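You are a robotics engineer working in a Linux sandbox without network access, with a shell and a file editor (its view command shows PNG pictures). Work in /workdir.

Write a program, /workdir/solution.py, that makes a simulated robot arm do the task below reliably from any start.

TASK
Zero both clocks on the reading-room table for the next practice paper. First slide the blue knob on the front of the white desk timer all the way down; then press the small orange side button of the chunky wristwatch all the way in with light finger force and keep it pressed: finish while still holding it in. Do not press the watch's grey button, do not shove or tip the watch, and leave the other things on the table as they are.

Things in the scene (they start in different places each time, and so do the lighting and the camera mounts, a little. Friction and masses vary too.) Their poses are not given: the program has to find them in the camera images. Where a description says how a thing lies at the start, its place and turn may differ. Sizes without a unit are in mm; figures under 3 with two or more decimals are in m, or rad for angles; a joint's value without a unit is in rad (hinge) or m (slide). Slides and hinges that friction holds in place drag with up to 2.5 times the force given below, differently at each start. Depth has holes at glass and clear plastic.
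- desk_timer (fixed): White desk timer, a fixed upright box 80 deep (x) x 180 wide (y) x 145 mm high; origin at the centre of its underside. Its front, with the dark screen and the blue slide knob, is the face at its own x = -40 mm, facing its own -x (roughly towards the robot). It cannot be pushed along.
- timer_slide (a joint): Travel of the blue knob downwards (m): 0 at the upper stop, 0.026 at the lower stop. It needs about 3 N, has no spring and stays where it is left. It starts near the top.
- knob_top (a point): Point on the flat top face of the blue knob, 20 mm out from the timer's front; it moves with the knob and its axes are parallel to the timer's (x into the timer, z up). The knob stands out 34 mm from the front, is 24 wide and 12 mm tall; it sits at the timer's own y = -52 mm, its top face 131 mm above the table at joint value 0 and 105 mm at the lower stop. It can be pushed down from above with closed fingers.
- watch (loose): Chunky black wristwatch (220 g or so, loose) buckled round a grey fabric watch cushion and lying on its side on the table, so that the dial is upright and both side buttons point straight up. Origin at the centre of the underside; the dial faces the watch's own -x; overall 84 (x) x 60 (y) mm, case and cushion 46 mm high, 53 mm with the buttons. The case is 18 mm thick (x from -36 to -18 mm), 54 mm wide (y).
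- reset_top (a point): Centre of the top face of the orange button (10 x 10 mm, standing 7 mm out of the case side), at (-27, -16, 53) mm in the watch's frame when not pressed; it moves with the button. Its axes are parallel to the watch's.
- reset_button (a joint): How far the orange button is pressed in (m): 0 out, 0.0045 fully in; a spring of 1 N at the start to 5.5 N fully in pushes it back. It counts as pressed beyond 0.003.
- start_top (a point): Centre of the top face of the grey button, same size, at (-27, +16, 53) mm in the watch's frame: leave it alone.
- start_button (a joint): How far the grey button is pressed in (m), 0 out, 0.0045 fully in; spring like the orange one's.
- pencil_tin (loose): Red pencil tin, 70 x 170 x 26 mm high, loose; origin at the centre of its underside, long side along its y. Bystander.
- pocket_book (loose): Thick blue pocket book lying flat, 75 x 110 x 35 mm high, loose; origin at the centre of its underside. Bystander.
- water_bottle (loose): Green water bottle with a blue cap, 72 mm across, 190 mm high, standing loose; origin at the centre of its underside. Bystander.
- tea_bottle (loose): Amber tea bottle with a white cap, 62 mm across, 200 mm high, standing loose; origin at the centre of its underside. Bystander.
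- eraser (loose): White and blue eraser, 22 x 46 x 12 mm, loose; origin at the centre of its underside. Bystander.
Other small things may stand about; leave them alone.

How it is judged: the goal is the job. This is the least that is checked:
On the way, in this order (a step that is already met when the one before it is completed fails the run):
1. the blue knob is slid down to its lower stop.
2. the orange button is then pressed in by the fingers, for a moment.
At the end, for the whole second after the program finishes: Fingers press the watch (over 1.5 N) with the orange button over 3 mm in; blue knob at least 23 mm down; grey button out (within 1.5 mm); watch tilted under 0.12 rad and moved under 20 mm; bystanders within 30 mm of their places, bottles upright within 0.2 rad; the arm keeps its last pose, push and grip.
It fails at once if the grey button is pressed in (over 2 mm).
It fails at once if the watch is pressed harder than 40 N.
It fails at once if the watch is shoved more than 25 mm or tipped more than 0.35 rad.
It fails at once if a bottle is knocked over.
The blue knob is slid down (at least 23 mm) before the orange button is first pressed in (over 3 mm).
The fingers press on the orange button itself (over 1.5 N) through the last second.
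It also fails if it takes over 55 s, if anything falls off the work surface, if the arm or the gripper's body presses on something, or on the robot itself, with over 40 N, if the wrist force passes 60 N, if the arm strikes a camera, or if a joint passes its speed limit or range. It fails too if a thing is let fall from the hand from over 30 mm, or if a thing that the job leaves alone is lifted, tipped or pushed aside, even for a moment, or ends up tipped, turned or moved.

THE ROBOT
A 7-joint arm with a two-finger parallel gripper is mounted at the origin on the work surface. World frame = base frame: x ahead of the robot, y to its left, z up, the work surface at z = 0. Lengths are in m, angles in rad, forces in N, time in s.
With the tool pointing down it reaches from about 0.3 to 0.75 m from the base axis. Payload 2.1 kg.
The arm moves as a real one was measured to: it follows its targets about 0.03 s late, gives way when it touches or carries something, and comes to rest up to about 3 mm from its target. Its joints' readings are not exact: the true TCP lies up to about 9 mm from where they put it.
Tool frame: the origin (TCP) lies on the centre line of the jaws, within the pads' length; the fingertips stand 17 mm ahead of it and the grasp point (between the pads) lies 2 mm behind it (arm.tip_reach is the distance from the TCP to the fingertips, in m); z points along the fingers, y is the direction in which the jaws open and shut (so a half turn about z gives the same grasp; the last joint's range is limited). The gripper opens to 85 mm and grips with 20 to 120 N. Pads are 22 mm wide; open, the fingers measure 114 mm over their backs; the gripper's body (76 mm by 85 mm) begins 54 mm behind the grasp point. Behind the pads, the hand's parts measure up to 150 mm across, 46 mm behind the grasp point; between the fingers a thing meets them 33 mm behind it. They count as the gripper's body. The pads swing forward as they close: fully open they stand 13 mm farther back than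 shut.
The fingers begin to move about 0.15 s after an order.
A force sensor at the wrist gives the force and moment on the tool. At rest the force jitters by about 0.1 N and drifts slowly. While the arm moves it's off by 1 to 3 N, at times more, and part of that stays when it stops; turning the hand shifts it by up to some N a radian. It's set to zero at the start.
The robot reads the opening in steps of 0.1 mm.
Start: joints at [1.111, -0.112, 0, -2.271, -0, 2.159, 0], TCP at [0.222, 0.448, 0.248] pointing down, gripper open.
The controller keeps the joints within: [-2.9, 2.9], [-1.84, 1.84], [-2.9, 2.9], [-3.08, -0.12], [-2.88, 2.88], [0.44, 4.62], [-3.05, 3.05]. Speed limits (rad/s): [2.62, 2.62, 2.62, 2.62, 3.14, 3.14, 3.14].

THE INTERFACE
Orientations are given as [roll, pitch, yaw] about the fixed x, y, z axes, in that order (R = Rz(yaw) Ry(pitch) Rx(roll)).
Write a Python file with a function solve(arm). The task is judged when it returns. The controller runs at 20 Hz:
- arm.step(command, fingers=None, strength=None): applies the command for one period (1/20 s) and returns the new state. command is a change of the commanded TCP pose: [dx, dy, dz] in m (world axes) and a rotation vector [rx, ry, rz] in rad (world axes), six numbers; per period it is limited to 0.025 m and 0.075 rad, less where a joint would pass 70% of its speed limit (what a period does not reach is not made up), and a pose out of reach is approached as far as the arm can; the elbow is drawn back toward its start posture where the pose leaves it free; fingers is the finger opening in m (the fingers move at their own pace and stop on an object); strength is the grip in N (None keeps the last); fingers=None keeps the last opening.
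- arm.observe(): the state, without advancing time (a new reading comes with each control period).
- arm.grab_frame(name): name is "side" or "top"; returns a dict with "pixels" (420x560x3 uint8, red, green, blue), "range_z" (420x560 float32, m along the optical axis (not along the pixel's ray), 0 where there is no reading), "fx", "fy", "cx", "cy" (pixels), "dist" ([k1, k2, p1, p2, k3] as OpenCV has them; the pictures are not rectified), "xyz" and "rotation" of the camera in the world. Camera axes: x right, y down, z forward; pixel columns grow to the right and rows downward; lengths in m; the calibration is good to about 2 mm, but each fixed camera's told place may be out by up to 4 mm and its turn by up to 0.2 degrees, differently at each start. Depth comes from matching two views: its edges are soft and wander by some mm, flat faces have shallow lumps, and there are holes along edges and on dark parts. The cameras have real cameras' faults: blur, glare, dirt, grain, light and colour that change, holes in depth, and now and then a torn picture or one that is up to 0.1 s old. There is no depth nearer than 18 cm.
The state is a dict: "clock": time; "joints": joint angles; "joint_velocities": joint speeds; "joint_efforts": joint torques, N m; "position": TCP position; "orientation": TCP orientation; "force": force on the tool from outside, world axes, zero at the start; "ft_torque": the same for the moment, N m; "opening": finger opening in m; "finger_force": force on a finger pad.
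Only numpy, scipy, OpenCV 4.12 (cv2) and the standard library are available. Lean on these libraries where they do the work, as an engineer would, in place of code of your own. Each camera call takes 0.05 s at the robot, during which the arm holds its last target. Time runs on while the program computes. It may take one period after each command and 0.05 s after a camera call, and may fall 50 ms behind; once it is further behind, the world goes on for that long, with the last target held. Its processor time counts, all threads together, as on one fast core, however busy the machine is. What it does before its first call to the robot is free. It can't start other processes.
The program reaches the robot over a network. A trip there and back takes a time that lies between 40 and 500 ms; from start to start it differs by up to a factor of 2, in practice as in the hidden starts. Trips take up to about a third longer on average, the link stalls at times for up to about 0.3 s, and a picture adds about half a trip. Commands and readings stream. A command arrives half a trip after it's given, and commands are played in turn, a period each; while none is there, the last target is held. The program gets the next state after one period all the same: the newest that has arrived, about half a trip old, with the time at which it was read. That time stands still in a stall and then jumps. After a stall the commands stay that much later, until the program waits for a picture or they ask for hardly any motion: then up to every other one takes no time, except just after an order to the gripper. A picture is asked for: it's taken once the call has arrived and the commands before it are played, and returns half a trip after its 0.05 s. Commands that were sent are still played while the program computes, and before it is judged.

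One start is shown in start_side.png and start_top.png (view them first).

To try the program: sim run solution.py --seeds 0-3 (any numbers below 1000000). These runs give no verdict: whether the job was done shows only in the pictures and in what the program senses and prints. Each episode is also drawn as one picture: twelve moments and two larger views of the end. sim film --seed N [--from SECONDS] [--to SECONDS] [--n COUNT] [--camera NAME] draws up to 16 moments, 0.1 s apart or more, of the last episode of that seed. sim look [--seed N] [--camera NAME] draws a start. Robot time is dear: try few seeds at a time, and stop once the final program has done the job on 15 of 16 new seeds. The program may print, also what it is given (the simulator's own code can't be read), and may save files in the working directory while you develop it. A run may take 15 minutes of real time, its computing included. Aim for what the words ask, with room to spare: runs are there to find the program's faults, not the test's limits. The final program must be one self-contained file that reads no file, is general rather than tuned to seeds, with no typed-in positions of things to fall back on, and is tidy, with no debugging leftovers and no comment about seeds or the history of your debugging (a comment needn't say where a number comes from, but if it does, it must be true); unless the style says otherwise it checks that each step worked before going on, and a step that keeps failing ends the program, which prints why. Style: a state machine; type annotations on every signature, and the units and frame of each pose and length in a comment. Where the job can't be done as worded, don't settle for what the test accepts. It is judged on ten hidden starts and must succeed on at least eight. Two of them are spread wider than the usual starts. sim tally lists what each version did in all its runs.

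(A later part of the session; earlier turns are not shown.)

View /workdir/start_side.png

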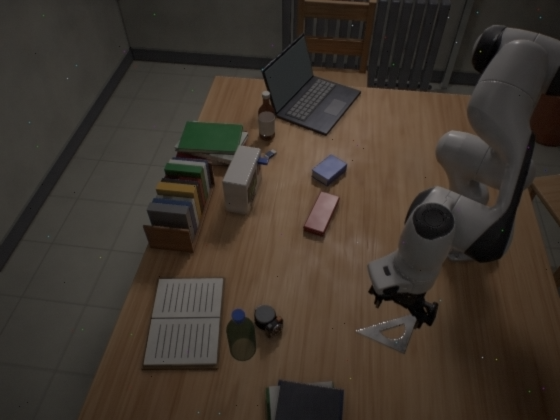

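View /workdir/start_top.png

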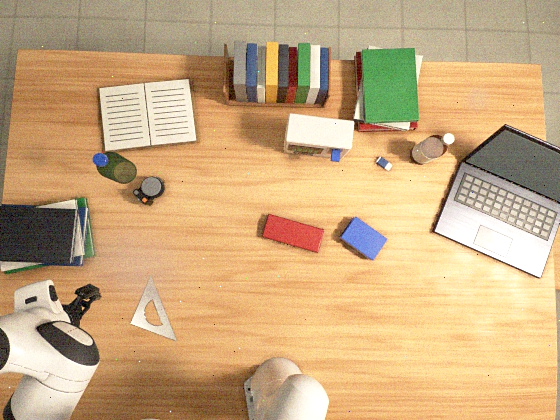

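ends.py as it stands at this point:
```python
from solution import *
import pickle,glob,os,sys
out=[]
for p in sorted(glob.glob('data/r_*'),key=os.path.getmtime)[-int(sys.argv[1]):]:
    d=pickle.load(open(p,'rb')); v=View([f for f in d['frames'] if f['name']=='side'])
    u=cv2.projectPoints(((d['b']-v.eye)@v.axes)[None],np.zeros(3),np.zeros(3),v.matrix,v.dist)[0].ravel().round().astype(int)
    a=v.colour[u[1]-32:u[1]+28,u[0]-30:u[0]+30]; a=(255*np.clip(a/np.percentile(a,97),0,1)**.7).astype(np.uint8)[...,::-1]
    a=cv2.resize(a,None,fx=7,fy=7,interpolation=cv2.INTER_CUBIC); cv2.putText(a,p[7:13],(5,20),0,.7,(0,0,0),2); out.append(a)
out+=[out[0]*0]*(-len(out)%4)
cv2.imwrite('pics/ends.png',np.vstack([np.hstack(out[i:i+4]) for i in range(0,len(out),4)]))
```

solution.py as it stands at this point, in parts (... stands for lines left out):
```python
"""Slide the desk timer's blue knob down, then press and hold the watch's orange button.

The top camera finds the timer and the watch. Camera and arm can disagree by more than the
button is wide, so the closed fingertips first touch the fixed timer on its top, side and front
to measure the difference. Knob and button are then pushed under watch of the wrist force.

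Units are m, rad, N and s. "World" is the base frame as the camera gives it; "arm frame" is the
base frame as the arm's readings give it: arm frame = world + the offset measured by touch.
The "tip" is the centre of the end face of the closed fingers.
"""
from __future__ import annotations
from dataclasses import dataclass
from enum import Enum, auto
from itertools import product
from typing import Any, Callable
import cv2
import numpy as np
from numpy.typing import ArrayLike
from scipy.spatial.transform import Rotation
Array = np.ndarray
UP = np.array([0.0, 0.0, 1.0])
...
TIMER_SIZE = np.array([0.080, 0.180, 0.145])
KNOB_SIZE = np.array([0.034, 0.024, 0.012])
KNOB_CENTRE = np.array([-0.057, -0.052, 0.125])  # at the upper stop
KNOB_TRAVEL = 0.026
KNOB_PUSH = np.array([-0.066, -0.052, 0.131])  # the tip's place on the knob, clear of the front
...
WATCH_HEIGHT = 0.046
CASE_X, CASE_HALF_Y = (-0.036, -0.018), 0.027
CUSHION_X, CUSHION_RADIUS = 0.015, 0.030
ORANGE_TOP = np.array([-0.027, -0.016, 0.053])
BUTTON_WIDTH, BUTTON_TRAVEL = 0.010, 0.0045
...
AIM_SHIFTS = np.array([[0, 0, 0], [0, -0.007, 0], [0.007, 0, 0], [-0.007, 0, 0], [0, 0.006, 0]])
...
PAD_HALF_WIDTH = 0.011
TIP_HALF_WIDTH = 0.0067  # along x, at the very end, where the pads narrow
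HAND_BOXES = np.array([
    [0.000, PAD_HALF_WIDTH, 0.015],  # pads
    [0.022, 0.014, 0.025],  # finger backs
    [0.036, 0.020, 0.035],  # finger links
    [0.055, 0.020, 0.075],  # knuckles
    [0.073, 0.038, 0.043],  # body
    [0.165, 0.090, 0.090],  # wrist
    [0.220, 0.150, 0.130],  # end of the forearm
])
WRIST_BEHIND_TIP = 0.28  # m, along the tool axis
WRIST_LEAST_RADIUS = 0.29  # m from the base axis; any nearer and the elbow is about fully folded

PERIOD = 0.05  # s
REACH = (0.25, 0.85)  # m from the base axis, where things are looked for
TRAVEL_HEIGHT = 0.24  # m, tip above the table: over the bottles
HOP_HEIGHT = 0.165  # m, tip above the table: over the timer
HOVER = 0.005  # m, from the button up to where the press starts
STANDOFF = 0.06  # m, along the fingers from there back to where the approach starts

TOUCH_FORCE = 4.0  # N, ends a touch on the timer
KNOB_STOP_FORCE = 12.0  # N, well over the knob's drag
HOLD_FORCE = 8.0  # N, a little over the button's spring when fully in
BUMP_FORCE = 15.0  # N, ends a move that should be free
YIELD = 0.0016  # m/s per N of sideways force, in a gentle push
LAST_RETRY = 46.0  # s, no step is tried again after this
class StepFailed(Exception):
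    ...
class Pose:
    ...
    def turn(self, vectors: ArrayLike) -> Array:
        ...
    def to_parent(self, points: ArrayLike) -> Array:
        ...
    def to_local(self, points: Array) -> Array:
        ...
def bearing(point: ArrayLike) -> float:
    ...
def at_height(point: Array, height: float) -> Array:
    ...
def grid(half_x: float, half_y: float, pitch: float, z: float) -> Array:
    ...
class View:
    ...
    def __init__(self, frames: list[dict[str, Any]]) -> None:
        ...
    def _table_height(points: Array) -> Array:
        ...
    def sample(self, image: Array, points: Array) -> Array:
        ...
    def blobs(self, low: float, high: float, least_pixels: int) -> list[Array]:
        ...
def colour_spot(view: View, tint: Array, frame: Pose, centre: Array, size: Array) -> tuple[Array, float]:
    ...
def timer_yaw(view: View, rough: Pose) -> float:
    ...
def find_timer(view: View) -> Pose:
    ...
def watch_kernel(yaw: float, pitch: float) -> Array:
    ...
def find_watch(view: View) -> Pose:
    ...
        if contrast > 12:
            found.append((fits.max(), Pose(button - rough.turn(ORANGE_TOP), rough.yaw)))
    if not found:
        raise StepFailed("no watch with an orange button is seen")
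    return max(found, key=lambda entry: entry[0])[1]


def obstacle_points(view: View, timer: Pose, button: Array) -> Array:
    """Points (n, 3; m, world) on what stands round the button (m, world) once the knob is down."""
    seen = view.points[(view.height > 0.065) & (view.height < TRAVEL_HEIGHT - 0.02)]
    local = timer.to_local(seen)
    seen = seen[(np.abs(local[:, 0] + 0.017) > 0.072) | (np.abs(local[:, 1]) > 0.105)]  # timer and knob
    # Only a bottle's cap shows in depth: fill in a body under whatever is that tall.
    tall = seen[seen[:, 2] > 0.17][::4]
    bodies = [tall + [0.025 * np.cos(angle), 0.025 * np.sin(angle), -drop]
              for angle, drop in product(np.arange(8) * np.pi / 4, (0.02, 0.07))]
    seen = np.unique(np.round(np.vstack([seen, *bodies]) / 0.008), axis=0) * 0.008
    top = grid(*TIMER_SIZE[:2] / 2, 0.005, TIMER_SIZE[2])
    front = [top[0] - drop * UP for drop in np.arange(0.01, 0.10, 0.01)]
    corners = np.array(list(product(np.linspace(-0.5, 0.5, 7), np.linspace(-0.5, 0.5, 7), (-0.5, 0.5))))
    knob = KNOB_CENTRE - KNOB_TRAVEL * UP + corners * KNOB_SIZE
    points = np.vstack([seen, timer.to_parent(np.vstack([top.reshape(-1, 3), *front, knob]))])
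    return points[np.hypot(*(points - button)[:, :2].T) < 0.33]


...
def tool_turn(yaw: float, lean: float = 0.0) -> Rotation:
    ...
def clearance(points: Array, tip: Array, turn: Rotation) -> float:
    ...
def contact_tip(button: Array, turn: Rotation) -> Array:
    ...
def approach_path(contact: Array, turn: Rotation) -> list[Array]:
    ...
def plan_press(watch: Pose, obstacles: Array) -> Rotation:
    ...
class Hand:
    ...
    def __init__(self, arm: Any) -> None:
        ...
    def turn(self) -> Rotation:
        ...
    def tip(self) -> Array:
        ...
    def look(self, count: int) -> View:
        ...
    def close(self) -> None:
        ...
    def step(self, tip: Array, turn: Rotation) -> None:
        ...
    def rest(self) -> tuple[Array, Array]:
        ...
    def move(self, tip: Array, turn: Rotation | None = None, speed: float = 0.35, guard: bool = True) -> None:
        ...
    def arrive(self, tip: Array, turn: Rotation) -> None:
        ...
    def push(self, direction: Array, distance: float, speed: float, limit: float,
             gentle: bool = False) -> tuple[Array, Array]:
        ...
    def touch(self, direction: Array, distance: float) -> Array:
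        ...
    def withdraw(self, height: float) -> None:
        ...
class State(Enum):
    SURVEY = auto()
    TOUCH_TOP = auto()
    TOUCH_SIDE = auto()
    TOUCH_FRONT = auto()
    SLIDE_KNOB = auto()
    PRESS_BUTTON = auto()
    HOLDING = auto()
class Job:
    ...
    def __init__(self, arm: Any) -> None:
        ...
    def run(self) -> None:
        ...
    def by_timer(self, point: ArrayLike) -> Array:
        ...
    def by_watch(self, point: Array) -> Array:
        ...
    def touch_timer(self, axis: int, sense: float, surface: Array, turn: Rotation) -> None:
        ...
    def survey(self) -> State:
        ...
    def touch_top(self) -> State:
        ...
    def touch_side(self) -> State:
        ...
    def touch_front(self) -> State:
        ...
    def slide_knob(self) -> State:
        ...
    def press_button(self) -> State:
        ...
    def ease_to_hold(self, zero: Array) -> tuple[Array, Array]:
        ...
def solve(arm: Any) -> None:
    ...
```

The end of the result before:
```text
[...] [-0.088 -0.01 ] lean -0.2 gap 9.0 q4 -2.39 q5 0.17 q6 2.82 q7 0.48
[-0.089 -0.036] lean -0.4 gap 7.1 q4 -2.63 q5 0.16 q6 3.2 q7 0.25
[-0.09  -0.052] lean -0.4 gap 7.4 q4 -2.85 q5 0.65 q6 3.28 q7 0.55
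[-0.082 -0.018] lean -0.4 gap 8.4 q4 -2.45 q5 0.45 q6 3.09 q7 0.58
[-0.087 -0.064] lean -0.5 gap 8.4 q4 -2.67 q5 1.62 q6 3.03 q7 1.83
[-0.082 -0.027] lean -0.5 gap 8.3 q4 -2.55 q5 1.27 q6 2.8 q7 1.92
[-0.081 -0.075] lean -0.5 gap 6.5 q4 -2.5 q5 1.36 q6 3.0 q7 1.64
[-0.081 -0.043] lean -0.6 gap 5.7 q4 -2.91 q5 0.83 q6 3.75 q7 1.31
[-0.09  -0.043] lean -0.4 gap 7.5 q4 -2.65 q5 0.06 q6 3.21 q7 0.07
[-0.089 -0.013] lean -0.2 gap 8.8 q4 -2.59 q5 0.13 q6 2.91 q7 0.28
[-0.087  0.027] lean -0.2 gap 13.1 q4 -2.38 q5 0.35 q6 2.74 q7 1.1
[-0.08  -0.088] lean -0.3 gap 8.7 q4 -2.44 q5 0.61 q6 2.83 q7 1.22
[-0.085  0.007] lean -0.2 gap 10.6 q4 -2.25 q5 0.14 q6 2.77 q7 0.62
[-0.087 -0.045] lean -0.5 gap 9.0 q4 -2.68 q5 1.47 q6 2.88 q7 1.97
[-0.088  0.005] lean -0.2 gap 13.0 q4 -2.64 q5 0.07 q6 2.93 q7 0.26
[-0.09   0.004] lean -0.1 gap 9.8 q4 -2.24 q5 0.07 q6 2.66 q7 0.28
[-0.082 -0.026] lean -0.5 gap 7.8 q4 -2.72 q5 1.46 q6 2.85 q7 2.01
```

```bash
cd /workdir; cat solution.py wrap.txt > dev.py; sim run dev.py --seeds 5; sed -n '/planning$/,$p' solution.py; awk 'length>120' solution.py
```

```text
seed 5: ran (40.03 s, 0.27 s of it while the program computed)
  peaks (forces smoothed over 0.04 s; joint_speed as a share of its limit): {'wrist_N': 18.83, 'joint_speed': 0.63}
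  printed:
    Knob at its lower stop, 26.5 mm down
    Holding the orange button with 8.3 N; it gave 3.9 mm beyond 2 N
    t 36.7 trip 0.109 offset [7.7 4.1 2.8] button [539.4 -17.4  53. ] lean -0.6 id 0.6196
    hold F [-1.   0.2  8.3] min 8.1 finger 4.0 peak 8.5 tip-expected [-0.3 -0.3 -0.5]
seed 5 drawn, picture: /workdir/pics/film_27_5.png
1 run
# ---------------------------------------------------------------- planning

def tool_turn(yaw: float, lean: float = 0.0) -> Rotation:
    """Tool orientation (world): down, x axis at a yaw (rad), leaning (rad) about the jaws' axis."""
    return Rotation.from_euler("xyz", [np.pi, lean, yaw])


def clearance(points: Array, tip: Array, turn: Rotation) -> float:
    """Least gap (m; negative for overlap) between points and the hand at a tip pose (m, world)."""
    local = (points - tip) @ turn.as_matrix()
    beyond = np.stack([np.abs(local[:, :1]) - HAND_BOXES[:, 1],
                       np.abs(local[:, 1:2]) - HAND_BOXES[:, 2],
                       local[:, 2:] + HAND_BOXES[:, 0]])
    gaps = np.linalg.norm(np.maximum(beyond, 0), axis=0) + np.minimum(beyond.max(axis=0), 0)
    return float(gaps.min(initial=1.0))


def contact_tip(button: Array, turn: Rotation) -> Array:
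    """Where the tip is (m, world) as the fingers meet the top of the button (m, world).

    A leaning fingertip has a low edge. It may overhang the button only so far as it stays off
    the watch's case, and is aimed at the middle of the range that this leaves.
    """
    across = turn.apply([1.0, 0.0, 0.0])
    across *= 1.0 if across[2] >= 0 else -1.0  # from the low edge to the high one
    level = np.hypot(*across[:2])
    slope = max(across[2] / level, 1e-6)
    spare = ORANGE_TOP[2] - BUTTON_TRAVEL - WATCH_HEIGHT - 0.0005  # m, pressed button over the case
    back = min(spare / slope / 2, TIP_HALF_WIDTH)  # m, from the button's centre to the low edge
    edge = button - back * at_height(across, 0.0) / level - max(back - BUTTON_WIDTH / 2, 0.0) * slope * UP
    return edge + TIP_HALF_WIDTH * across


def approach_path(contact: Array, turn: Rotation) -> list[Array]:
    """Tip places that lead down to a contact, all in m in its frame: overhead, standoff, hover."""
    hover = contact + HOVER * UP
    standoff = hover - turn.apply([0.0, 0.0, STANDOFF])
    return [at_height(standoff, TRAVEL_HEIGHT), standoff, hover]


def plan_press(watch: Pose, obstacles: Array) -> Rotation:
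    """The most upright tool orientation (world) that gets to the button with room round the hand."""
    button = watch.to_parent(ORANGE_TOP)
    yaws = watch.yaw + np.radians(np.arange(0, 180, 10))
    yaws -= np.pi * np.round((yaws - bearing(button)) / np.pi)  # keeps the last joint mid-range
    tried = []  # (least gap along the way (m), yaw (rad), orientation)
    for lean in np.arange(0.0, 0.95, 0.1):
        for yaw, sign in product(yaws, (-1, 1) if lean else (1,)):
            turn = tool_turn(yaw, sign * lean)
            contact = contact_tip(button, turn)
            _, standoff, hover = approach_path(contact, turn)
            if lean and np.hypot(*(standoff - turn.apply([0.0, 0.0, WRIST_BEHIND_TIP]))[:2]) < WRIST_LEAST_RADIUS:
                continue
            tips = (contact - BUTTON_TRAVEL * UP, hover, standoff, standoff + 0.05 * UP)
            tried.append((min(clearance(obstacles, tip, turn) for tip in tips), yaw, turn))
        # The gap asked for (m) shrinks with the lean, as a lean makes the button harder to hit.
        roomy = [entry for entry in tried if entry[0] >= 0.010 - 0.008 * lean]
        if roomy:
            # The shut fingers are narrowest across the pads: that way should face the grey button.
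            return max(roomy, key=lambda entry: min(entry[0], 0.025) - 0.008 * abs(np.cos(entry[1] - watch.yaw)))[2]
    gap, _, turn = max(tried, key=lambda entry: entry[0])
    if gap < -0.002:
        raise StepFailed("there is no room for the hand at the orange button")
    return turn


# ---------------------------------------------------------------- moving

class Hand:
    """The arm with closed fingers, commanded by tip place (m, arm frame) and tool orientation."""

    def __init__(self, arm: Any) -> None:
        self.arm = arm
        self.state = arm.observe()
        self.fresh = True  # whether the last step brought a new reading
        self.trip = 0.1  # s, over the network and back
        self.target_turn = self.turn()
        self.target = self.tip()  # m, arm frame

    def turn(self) -> Rotation:
        """Measured tool orientation (arm frame)."""
        return Rotation.from_euler("xyz", self.state["orientation"])

    def tip(self) -> Array:
        """Measured tip place (m, arm frame)."""
        return self.state["position"] + self.turn().apply([0.0, 0.0, self.arm.tip_reach])

    def look(self, count: int) -> View:
        """Merge some frames of the top camera; the time they take gives the network's delay."""
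        start = self.arm.observe()["clock"]
        frames = [self.arm.grab_frame("top") for _ in range(count)]
        self.state = self.arm.observe()
        self.trip = max(((self.state["clock"] - start) / count - 0.05) / 1.5, PERIOD)
        return View(frames)

    def close(self) -> None:
        """Order the fingers to shut."""
        self.state = self.arm.step(np.zeros(6), fingers=0.0, strength=40.0)

    def step(self, tip: Array, turn: Rotation) -> None:
        """Command a tip place (m, arm frame) and an orientation for one period."""
        reach = [0.0, 0.0, self.arm.tip_reach]
        shift = (tip - turn.apply(reach)) - (self.target - self.target_turn.apply(reach))
        spin = (turn * self.target_turn.inv()).as_rotvec()
        clock = self.state["clock"]
        self.state = self.arm.step(np.concatenate([shift, spin]))
        self.fresh = self.state["clock"] > clock
        self.target, self.target_turn = tip, turn

    def rest(self) -> tuple[Array, Array]:
        """Wait for the arm to stand still; return the mean tip (m, arm frame) and force (N, world)."""
        start = self.state["clock"]
        tips, forces = [], []
        while True:
            self.step(self.target, self.target_turn)
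            waited = self.state["clock"] - start - self.trip
            if self.fresh and waited > 0.1:
                tips, forces = [*tips[-3:], self.tip()], [*forces[-3:], self.state["force"]]
                if len(tips) == 4 and (np.ptp(tips, axis=0).max() < 0.0003 or waited > 1.2):
                    return np.mean(tips, axis=0), np.mean(forces, axis=0)

    def move(self, tip: Array, turn: Rotation | None = None, speed: float = 0.35, guard: bool = True) -> None:
        """Move smoothly and straight to a tip place (m, arm frame), at up to a speed (m/s)."""
        start, start_turn, force = self.target, self.target_turn, self.state["force"]
        spin = np.zeros(3) if turn is None else (turn * start_turn.inv()).as_rotvec()
        length, angle = np.linalg.norm(tip - start), np.linalg.norm(spin)
        rate = 1.35 if np.hypot(*spin[:2]) < 0.15 else 0.7  # rad/s; a lean works the wrist joints hard
        duration = max(np.pi / 2 * length / speed, np.pi / 2 * angle / rate, np.sqrt(8.0 * length), 0.15)
        phases = np.linspace(0.0, np.pi, int(np.ceil(duration / PERIOD)) + 1)[1:]
        for share in (1 - np.cos(phases)) / 2:
            self.step(start + share * (tip - start), Rotation.from_rotvec(share * spin) * start_turn)
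            if guard and np.linalg.norm(self.state["force"] - force) > BUMP_FORCE:
                raise StepFailed("the hand bumped into something")

    def arrive(self, tip: Array, turn: Rotation) -> None:
        """Move to a tip place (m, arm frame) and take out what the arm falls short of it by."""
        self.move(tip, turn)
        reached, _ = self.rest()
        if np.linalg.norm(reached - tip) > 0.03 or (self.turn() * turn.inv()).magnitude() > 0.2:
            self.target, self.target_turn = self.tip(), self.turn()
            raise StepFailed("the arm did not get to its target")
        if np.linalg.norm(reached - tip) > 0.003 or (self.turn() * turn.inv()).magnitude() > 0.015:
            self.target, self.target_turn = self.tip(), self.turn()
            self.move(tip, turn)

    def push(self, direction: Array, distance: float, speed: float, limit: float,
             gentle: bool = False) -> tuple[Array, Array]:
        """Advance along a unit direction (world axes) at a speed (m/s) until a force (N) opposes it.

        Fails if that takes more than the distance (m). A gentle push slows down near the limit
        and gives way to sideways force. Returns the force reading before the push (N, world)
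        and rows of (tip place (m, arm frame), opposing force (N)) on the way.
        """
        start, zero = self.rest()
        trace = [[*start, 0.0]]
        first_target = self.target
        while min(row[3] for row in trace[-2:]) < limit:
            overdriven = (self.target - first_target) @ direction > distance + 0.02
            if (self.tip() - start) @ direction > distance or overdriven:
                raise StepFailed("the fingers met no stop where there should be one")
            velocity = speed * direction  # m/s, world axes
            if gentle and trace[-1][3] > 0.8:
                sideways = self.state["force"] - zero + trace[-1][3] * direction  # N
                velocity = velocity * (0.5 if trace[-1][3] > 0.75 * limit else 1.0) + YIELD * sideways
            # No blind pushing while the link stalls.
            self.step(self.target + velocity * (PERIOD if self.fresh else 0.0), self.target_turn)
            if self.fresh:
                trace.append([*self.tip(), (zero - self.state["force"]) @ direction])
        return zero, np.array(trace)

    def touch(self, direction: Array, distance: float) -> Array:
        """Touch a surface along a unit direction (world axes) within a distance (m), and let go.

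        Returns the tip place (m, arm frame) at the touch.
        """
        zero, _ = self.push(direction, distance, 0.020, TOUCH_FORCE)
        tip, force = self.rest()
        if (zero - force) @ direction < TOUCH_FORCE / 2:
            raise StepFailed("what felt like a touch did not last")
        self.move(self.target - ((self.target - tip) @ direction + 0.008) * direction, guard=False)
        return tip

    def withdraw(self, height: float) -> None:
        """Back out along the fingers if they lean, then rise to at least a tip height (m, arm frame)."""
        fingers = self.target_turn.apply(UP)
        if fingers[2] > -0.999:
            self.move(self.target + HOVER * UP - STANDOFF * fingers, guard=False)
        if self.target[2] < height:
            self.move(at_height(self.target, height), guard=False)


# ---------------------------------------------------------------- the job

class State(Enum):
    SURVEY = auto()
    TOUCH_TOP = auto()
    TOUCH_SIDE = auto()
    TOUCH_FRONT = auto()
    SLIDE_KNOB = auto()
    PRESS_BUTTON = auto()
    HOLDING = auto()


class Job:
    """The state machine: a state's handler checks its own result and returns the next state."""

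    timer: Pose  # world
    watch: Pose  # world
    press_turn: Rotation  # world

    def __init__(self, arm: Any) -> None:
        self.hand = Hand(arm)
        self.offset = np.zeros(3)  # m, timer axes: arm frame minus world, at the timer
        self.failures = 0  # of the present state

    def run(self) -> None:
        """Go through the states; one that keeps failing ends the program."""
        handlers: dict[State, Callable[[], State]] = {
            State.SURVEY: self.survey,
            State.TOUCH_TOP: self.touch_top,
            State.TOUCH_SIDE: self.touch_side,
            State.TOUCH_FRONT: self.touch_front,
            State.SLIDE_KNOB: self.slide_knob,
            State.PRESS_BUTTON: self.press_button,
        }
        state = State.SURVEY
        while state is not State.HOLDING:
            try:
                state, self.failures = handlers[state](), 0
            except StepFailed as reason:
                self.failures += 1
                print(f"{state.name} failed: {reason}")
                at_watch = state is State.PRESS_BUTTON
                tries = len(AIM_SHIFTS) if at_watch else 3
                self.hand.withdraw(ORANGE_TOP[2] + STANDOFF if at_watch else HOP_HEIGHT + 0.01)
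                if self.failures >= tries or self.hand.state["clock"] > LAST_RETRY:
                    print(f"Giving up in {state.name} after {self.failures} tries: {reason}")
                    return

    def by_timer(self, point: ArrayLike) -> Array:
        """A point (m) in the timer's frame -> arm frame, with the offset as far as it is known."""
        return self.timer.to_parent(self.offset + point)

    def by_watch(self, point: Array) -> Array:
        """A point (m, world) near the watch -> arm frame.

        The arm's share of the offset swings round with its base and the camera's does not, so
        the offset is turned by half the swing from the timer to the watch.
        """
        swing = bearing(point) - bearing(self.timer.to_parent(KNOB_CENTRE))
        return point + Rotation.from_euler("z", self.timer.yaw + swing / 2).apply(self.offset)

    def touch_timer(self, axis: int, sense: float, surface: Array, turn: Rotation) -> None:
        """Measure the offset along a timer axis by moving along it (sense +1 or -1) into a face.

        surface (m, timer frame) is where the tip is when the fingers touch that face.
        """
        margin = 0.020  # m, more than camera and arm can disagree by
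        direction = sense * np.eye(3)[axis]
        start = self.by_timer(surface - margin * direction)
        self.hand.arrive(at_height(start, self.by_timer(HOP_HEIGHT * UP)[2]), turn)
        self.hand.move(start)
        tip = self.hand.touch(self.timer.turn(direction), 2 * margin)
        offset = (self.timer.to_local(tip) - surface)[axis]
        if abs(offset) > margin - 0.002:
            raise StepFailed(f"the timer was felt {1000 * offset:.0f} mm from where it was seen")
        self.offset[axis] = offset
        self.hand.withdraw(self.by_timer(HOP_HEIGHT * UP)[2])

    def survey(self) -> State:
        """Find the timer and the watch, and choose how to get at the button."""
        self.hand.close()
        view = self.hand.look(7)
        self.timer, self.watch = find_timer(view), find_watch(view)
        obstacles = obstacle_points(view, self.timer, self.watch.to_parent(ORANGE_TOP))
        self.press_turn = plan_press(self.watch, obstacles)
        return State.TOUCH_TOP

    def touch_top(self) -> State:
        """Travel to the timer and measure the offset in height."""
        surface = np.array([-0.010, -0.055, TIMER_SIZE[2]])  # m, timer frame
        turn = tool_turn(self.timer.yaw + np.pi / 2)
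        self.hand.move(at_height(self.by_timer(surface), TRAVEL_HEIGHT), turn)
        if self.hand.state["opening"] > 0.003:
            self.hand.close()
            raise StepFailed("the fingers did not shut")
        self.touch_timer(2, -1.0, surface, turn)
        return State.TOUCH_SIDE

    def touch_side(self) -> State:
        """Measure the offset along the timer's front, with the pads' edges on its side."""
        surface = np.array([-0.015, -TIMER_SIZE[1] / 2 - PAD_HALF_WIDTH, TIMER_SIZE[2] - 0.014])  # m, timer frame
        self.touch_timer(1, 1.0, surface, tool_turn(self.timer.yaw + np.pi / 2))
        return State.TOUCH_FRONT

    def touch_front(self) -> State:
        """Measure the offset across the timer's front, with the pads' edges on it beside the knob."""
        surface = np.array([-TIMER_SIZE[0] / 2 - PAD_HALF_WIDTH, -0.015, TIMER_SIZE[2] - 0.014])  # m, timer frame
        self.touch_timer(0, 1.0, surface, tool_turn(self.timer.yaw))
        return State.SLIDE_KNOB

    def slide_knob(self) -> State:
        """Push the knob down until it stops, and check by the tip's height that this is its stop."""
        hand, lead = self.hand, 0.006  # m above the knob at which the push starts
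        hand.arrive(self.by_timer(at_height(KNOB_PUSH, HOP_HEIGHT)), tool_turn(self.timer.yaw))
        hand.move(self.by_timer(KNOB_PUSH + lead * UP))
        hand.push(-UP, lead + KNOB_TRAVEL + 0.008, 0.014, KNOB_STOP_FORCE + 4.0 * self.failures)
        tip, _ = hand.rest()
        travel = self.by_timer(KNOB_PUSH)[2] - tip[2]  # m
        if not -0.002 < travel - KNOB_TRAVEL < 0.004:
            raise StepFailed(f"the knob stopped {1000 * travel:.1f} mm down")
        print(f"Knob at its lower stop, {1000 * travel:.1f} mm down")
        hand.withdraw(TRAVEL_HEIGHT)
        return State.PRESS_BUTTON

    def press_button(self) -> State:
        """Press the orange button to its stop, and check that it gave way like the button."""
        hand, turn = self.hand, self.press_turn
        aim = self.watch.to_parent(ORANGE_TOP + AIM_SHIFTS[self.failures])  # m, world
        contact = self.by_watch(contact_tip(aim, turn))  # m, arm frame
        overhead, standoff, hover = approach_path(contact, turn)
        if self.failures == 0 or np.linalg.norm((hand.target - overhead)[:2]) > 0.02:
            hand.withdraw(TRAVEL_HEIGHT)
            hand.arrive(overhead, turn)
        hand.arrive(standoff, turn)
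        hand.move(hover, speed=0.08)
        reached, _ = hand.rest()
        hand.move(hand.target + at_height(hover - reached, 0.0))
        zero, trace = hand.push(-UP, HOVER + BUTTON_TRAVEL + 0.006, 0.005, HOLD_FORCE - 1.0, gentle=True)
        tip, force = self.ease_to_hold(zero)
        # The spring takes 3.5 mm from 2 N to the stop; the case and the cushion do not give way.
        give = trace[trace[:, 3] < 2.0][-1, 2] - tip[2]  # m
        if give < 0.0025 or abs(contact[2] - BUTTON_TRAVEL - tip[2]) > 0.006:
            raise StepFailed(f"what was pressed is not the button: it gave {1000 * give:.1f} mm")
        print(f"Holding the orange button with {force[2]:.1f} N; it gave {1000 * give:.1f} mm beyond 2 N")
        return State.HOLDING

    def ease_to_hold(self, zero: Array) -> tuple[Array, Array]:
        """Bring the push to the holding force and ease off the sideways load on the watch.

        zero is the force reading without contact (N, world). Returns the tip place (m, arm
        frame) and the contact force (N, world).
        """
        compliance = 0.0005  # m/N, about the arm's own
        for _ in range(6):
            tip, force = self.hand.rest()
            excess = force - zero - HOLD_FORCE * UP
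            if -1.0 < excess[2] < 2.0 and np.hypot(*excess[:2]) < 1.5:
                return tip, force - zero
            self.hand.move(self.hand.target + np.clip(compliance * excess, -0.002, 0.002))
        tip, force = self.hand.rest()
        if not HOLD_FORCE - 1.5 < (force - zero)[2] < 2 * HOLD_FORCE:
            raise StepFailed(f"the push settled at {(force - zero)[2]:.1f} N")
        return tip, force - zero


def solve(arm: Any) -> None:
    """Do the job; returns with the orange button held in."""
    Job(arm).run()
```

```bash
cd /workdir; python3 - <<'E'
s=open('solution.py').read()
def rep(a,b):
    global s
    assert s.count(a)==1,a
    s=s.replace(a,b)
rep('''timer: Pose, button: Array) -> Array:
    """Points (n, 3; m, world) on what stands round the button (m, world) once the knob is down."""''','''timer: Pose, centre: Array) -> Array:
    """Points (n, 3; m, world) on what stands round a centre (m, world), with the knob down."""''')
rep("(points - button)[:, :2]","(points - centre)[:, :2]")
rep("HOVER = 0.005","TOUCH_HEIGHT = 0.131  # m, tip above the table when touching an upright face of the timer\nTOUCH_MARGIN = 0.020  # m, from where a touch starts to the face: more than camera and arm disagree by\nHOVER = 0.005")
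rep("        margin = 0.020  # m, more than camera and arm can disagree by\n","")
rep("surface - margin * direction","surface - TOUCH_MARGIN * direction")
rep("2 * margin)","2 * TOUCH_MARGIN)")
rep("> margin - 0.002","> TOUCH_MARGIN - 0.002")
rep('''        surface = np.array([-0.015, -TIMER_SIZE[1] / 2 - PAD_HALF_WIDTH, TIMER_SIZE[2] - 0.014])  # m, timer frame
        self.touch_timer(1, 1.0, surface, tool_turn(self.timer.yaw + np.pi / 2))''','''        self.touch_timer(1, -self.side, side_touch(self.side), tool_turn(self.timer.yaw + np.pi / 2))''')
rep("-0.015, TIMER_SIZE[2] - 0.014])","-0.015, TOUCH_HEIGHT])")
rep('''def contact_tip(''','''def side_touch(side: float) -> Array:
    """Where the tip is (m, timer frame) as the pads touch the timer's -y or +y side (-1 or +1)."""
    return np.array([-0.015, side * (TIMER_SIZE[1] / 2 + PAD_HALF_WIDTH), TOUCH_HEIGHT])


def plan_side(timer: Pose, obstacles: Array) -> float:
    """The timer's side to touch: the knob's (-1), unless that is cramped and the other (+1) less so."""
    turn = tool_turn(timer.yaw + np.pi / 2)
    near, far = (clearance(obstacles, timer.to_parent(side_touch(side) + [0.0, side * TOUCH_MARGIN, 0.0]), turn)
                 for side in (-1.0, 1.0))  # m
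    return -1.0 if near >= min(far, 0.017) else 1.0


def contact_tip(''')
rep("    press_turn: Rotation  # world\n","    side: float  # of the timer, to be touched: -1 or +1 along its y\n    press_turn: Rotation  # world\n")
rep('''and choose how to get at the button."""''','''and choose how to get at them."""''')
rep("        obstacles = obstacle_points(view, self.timer, self.watch","        self.side = plan_side(self.timer, obstacle_points(view, self.timer, self.timer.origin))\n        obstacles = obstacle_points(view, self.timer, self.watch")
rep('''    TOUCH_TOP = auto()''','''    TOUCH_TOP = auto()''')
rep("class State(Enum):\n",'class State(Enum):\n    """The steps of the job, in order."""\n\n')
rep("pushed under watch of the wrist force","pushed under control of the wrist force")
open('solution.py','w').write(s)
E
python3 - <<'E'
from solution import *
import pickle,glob
for p in sorted(glob.glob('data/s*')):
    v=View([f for f in pickle.load(open(p,'rb')) if f['name']=='top']); T=find_timer(v); ob=obstacle_points(v,T,T.origin)
    print(plan_side(T,ob),plan_side(T,np.vstack([ob,T.to_parent([[0,-.145,.19]])])),end=' | ')
E
echo; sim run solution.py --seeds 100-107
```

```text
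-1.0 1.0 | -1.0 1.0 | -1.0 1.0 | -1.0 1.0 | -1.0 1.0 | -1.0 1.0 | -1.0 1.0 | -1.0 1.0 | -1.0 1.0 | -1.0 1.0 | -1.0 1.0 | -1.0 1.0 | 
seed 100: ran (36.33 s, 0.23 s of it while the program computed)
  peaks (forces smoothed over 0.04 s; joint_speed as a share of its limit): {'wrist_N': 16.54, 'joint_speed': 0.45}
  printed:
    Knob at its lower stop, 26.5 mm down
    Holding the orange button with 8.2 N; it gave 3.7 mm beyond 2 N
seed 101: ran (37.28 s, 0.21 s of it while the program computed)
  peaks (forces smoothed over 0.04 s; joint_speed as a share of its limit): {'wrist_N': 17.68, 'joint_speed': 0.48}
  printed:
    Knob at its lower stop, 26.4 mm down
    Holding the orange button with 9.0 N; it gave 3.8 mm beyond 2 N
seed 102: ran (35.12 s, 0.22 s of it while the program computed)
  peaks (forces smoothed over 0.04 s; joint_speed as a share of its limit): {'wrist_N': 19.1, 'joint_speed': 0.47}
  printed:
    Knob at its lower stop, 26.6 mm down
    Holding the orange button with 8.5 N; it gave 3.7 mm beyond 2 N
seed 103: ran (38.78 s, 0.2 s of it while the program computed)
  peaks (forces smoothed over 0.04 s; joint_speed as a share of its limit): {'wrist_N': 19.54, 'joint_speed': 0.46}
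  printed:
    Knob at its lower stop, 26.4 mm down
    Holding the orange button with 9.2 N; it gave 3.8 mm beyond 2 N
seed 104: ran (35.8 s, 0.19 s of it while the program computed)
  peaks (forces smoothed over 0.04 s; joint_speed as a share of its limit): {'wrist_N': 14.34, 'joint_speed': 0.48}
  printed:
    Knob at its lower stop, 26.4 mm down
    Holding the orange button with 7.9 N; it gave 4.0 mm beyond 2 N
seed 105: ran (37.98 s, 0.17 s of it while the program computed)
  peaks (forces smoothed over 0.04 s; joint_speed as a share of its limit): {'wrist_N': 19.43, 'joint_speed': 0.44}
  printed:
    Knob at its lower stop, 26.7 mm down
    Holding the orange button with 8.9 N; it gave 3.9 mm beyond 2 N
seed 106: ran (37.19 s, 0.22 s of it while the program computed)
  peaks (forces smoothed over 0.04 s; joint_speed as a share of its limit): {'wrist_N': 19.43, 'joint_speed': 0.44}
  printed:
    Knob at its lower stop, 26.5 mm down
    Holding the orange button with 8.5 N; it gave 3.9 mm beyond 2 N
seed 107: ran (37.66 s, 0.19 s of it while the program computed)
  peaks (forces smoothed over 0.04 s; joint_speed as a share of its limit): {'wrist_N': 18.37, 'joint_speed': 0.47}
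  printed:
    Knob at its lower stop, 26.5 mm down
    Holding the orange button with 9.9 N; it gave 4.1 mm beyond 2 N
seed 100 drawn, picture: /workdir/pics/film_35_100.png
seed 101 drawn, picture: /workdir/pics/film_35_101.png
seed 102 drawn, picture: /workdir/pics/film_35_102.png
seed 103 drawn, picture: /workdir/pics/film_35_103.png
seed 104 drawn, picture: /workdir/pics/film_35_104.png
seed 105 drawn, picture: /workdir/pics/film_35_105.png
seed 106 drawn, picture: /workdir/pics/film_35_106.png
seed 107 drawn, picture: /workdir/pics/film_35_107.png
8 run
```

```bash
cd /workdir; sim run solution.py --seeds 108-115 | grep -v drawn; sim tally | tail -3; python3 - <<'E'
import cv2,glob,numpy as np
ims=[cv2.imread(glob.glob(f'pics/film_*_{s}.png')[0]) for s in range(100,116)]
t=[]
for s,i in zip(range(100,116),ims):
    a=cv2.resize(i[790:1060,790:1060],(480,480),interpolation=cv2.INTER_CUBIC); a=(255*(a/255.)**.75).astype(np.uint8); cv2.putText(a,str(s),(5,25),0,.8,(0,255,255),2); t.append(a)
cv2.imwrite('pics/ends.png',np.vstack([np.hstack(t[i:i+4]) for i in range(0,16,4)]))
E
```

View /workdir/pics/ends.png

```text
seed 108: ran (37.48 s, 0.23 s of it while the program computed)
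  peaks (forces smoothed over 0.04 s; joint_speed as a share of its limit): {'wrist_N': 19.63, 'joint_speed': 0.46}
  printed:
    Knob at its lower stop, 26.6 mm down
    Holding the orange button with 8.4 N; it gave 3.4 mm beyond 2 N
seed 109: ran (35.96 s, 0.21 s of it while the program computed)
  peaks (forces smoothed over 0.04 s; joint_speed as a share of its limit): {'wrist_N': 18.96, 'joint_speed': 0.48}
  printed:
    Knob at its lower stop, 26.6 mm down
    Holding the orange button with 8.9 N; it gave 3.4 mm beyond 2 N
seed 110: ran (36.48 s, 0.2 s of it while the program computed)
  peaks (forces smoothed over 0.04 s; joint_speed as a share of its limit): {'wrist_N': 17.08, 'joint_speed': 0.45}
  printed:
    Knob at its lower stop, 26.5 mm down
    Holding the orange button with 8.1 N; it gave 4.2 mm beyond 2 N
seed 111: ran (38.28 s, 0.21 s of it while the program computed)
  peaks (forces smoothed over 0.04 s; joint_speed as a share of its limit): {'wrist_N': 19.07, 'joint_speed': 0.46}
  printed:
    Knob at its lower stop, 26.5 mm down
    Holding the orange button with 9.2 N; it gave 4.0 mm beyond 2 N
seed 112: ran (36.64 s, 0.22 s of it while the program computed)
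  peaks (forces smoothed over 0.04 s; joint_speed as a share of its limit): {'wrist_N': 19.22, 'joint_speed': 0.54}
  printed:
    Knob at its lower stop, 26.5 mm down
    Holding the orange button with 9.4 N; it gave 4.0 mm beyond 2 N
seed 113: ran (36.83 s, 0.21 s of it while the program computed)
  peaks (forces smoothed over 0.04 s; joint_speed as a share of its limit): {'wrist_N': 17.55, 'joint_speed': 0.47}
  printed:
    Knob at its lower stop, 26.4 mm down
    Holding the orange button with 8.6 N; it gave 3.8 mm beyond 2 N
seed 114: ran (37.49 s, 0.18 s of it while the program computed)
  peaks (forces smoothed over 0.04 s; joint_speed as a share of its limit): {'wrist_N': 17.43, 'joint_speed': 0.44}
  printed:
    Knob at its lower stop, 26.5 mm down
    Holding the orange button with 8.6 N; it gave 3.9 mm beyond 2 N
seed 115: ran (36.38 s, 0.18 s of it while the program computed)
  peaks (forces smoothed over 0.04 s; joint_speed as a share of its limit): {'wrist_N': 19.81, 'joint_speed': 0.45}
  printed:
    Knob at its lower stop, 26.7 mm down
    Holding the orange button with 8.5 N; it gave 3.6 mm beyond 2 N
8 run
version 8, exp.py: 1 runs, on seeds 3; peak wrist force 14 N, highest fall 0 mm, largest shift of a thing to be left alone 0 mm
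version 9, dev.py: 1 runs, on seeds 5; peak wrist force 19 N, highest fall 0 mm, largest shift of a thing to be left alone 0 mm
version 10, solution.py as it stands: 16 runs, on seeds 100-115; peak wrist force 20 N, highest fall 0 mm, largest shift of a thing to be left alone 0 mm
```

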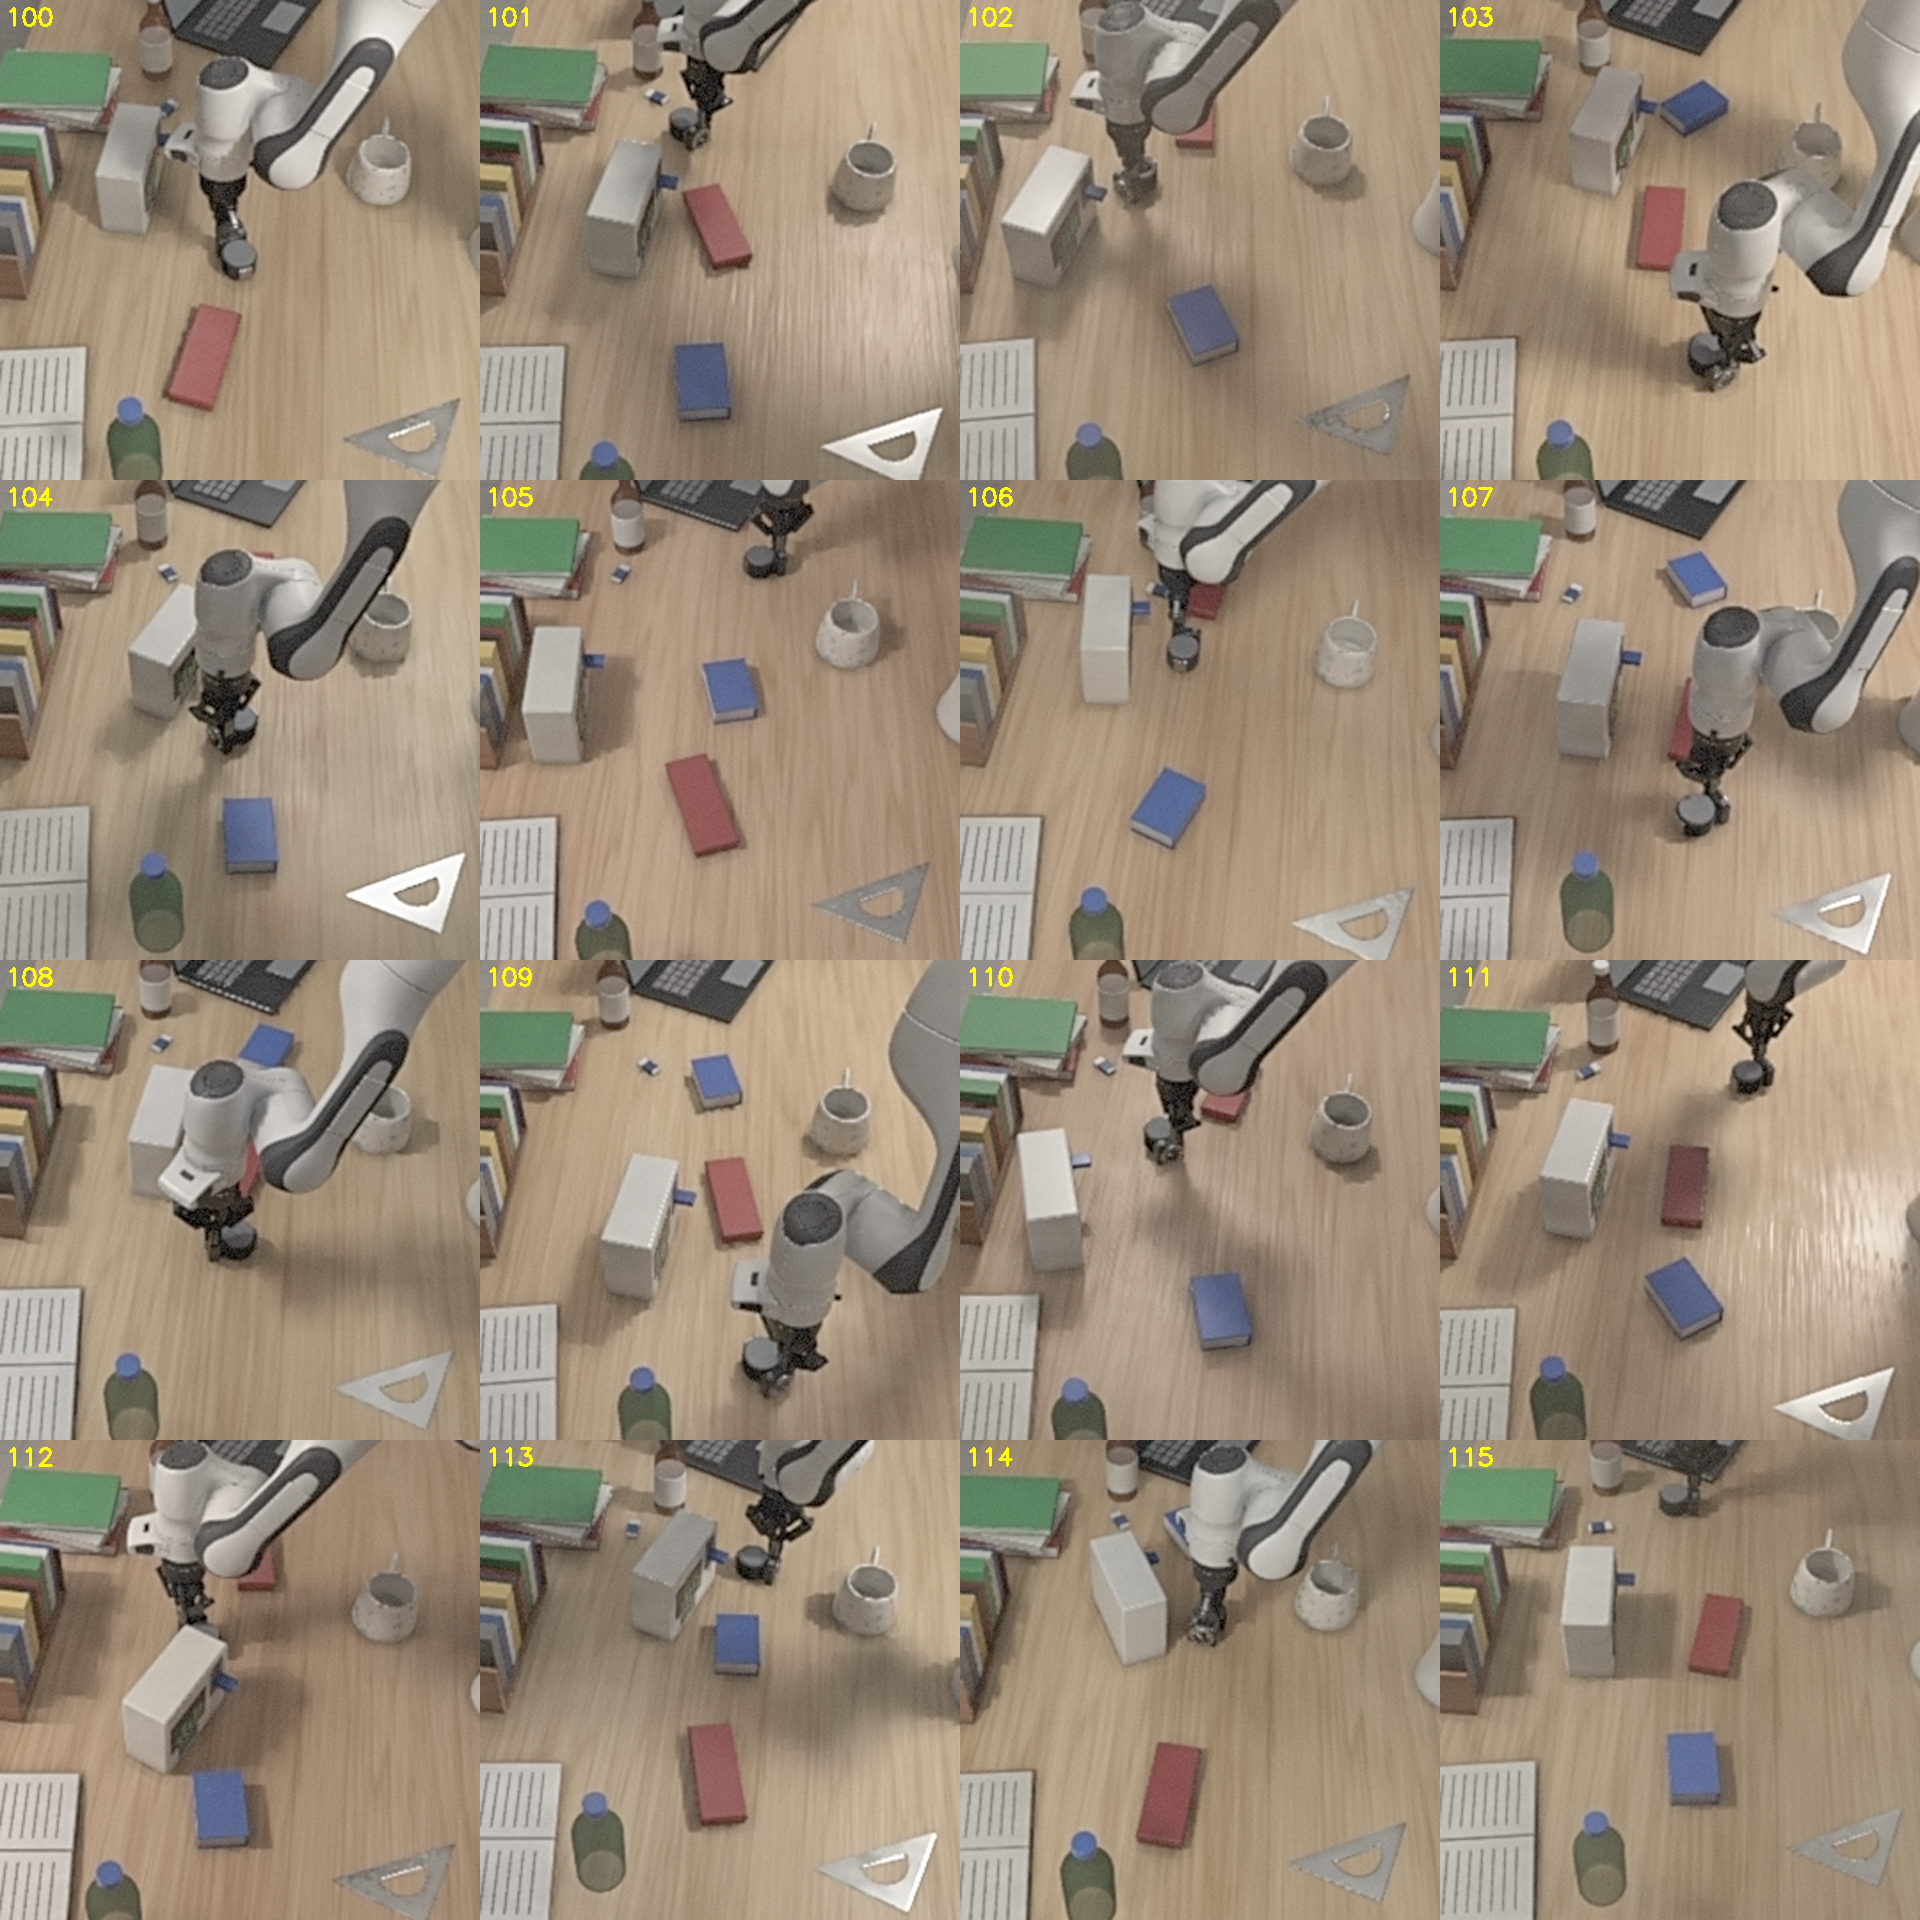

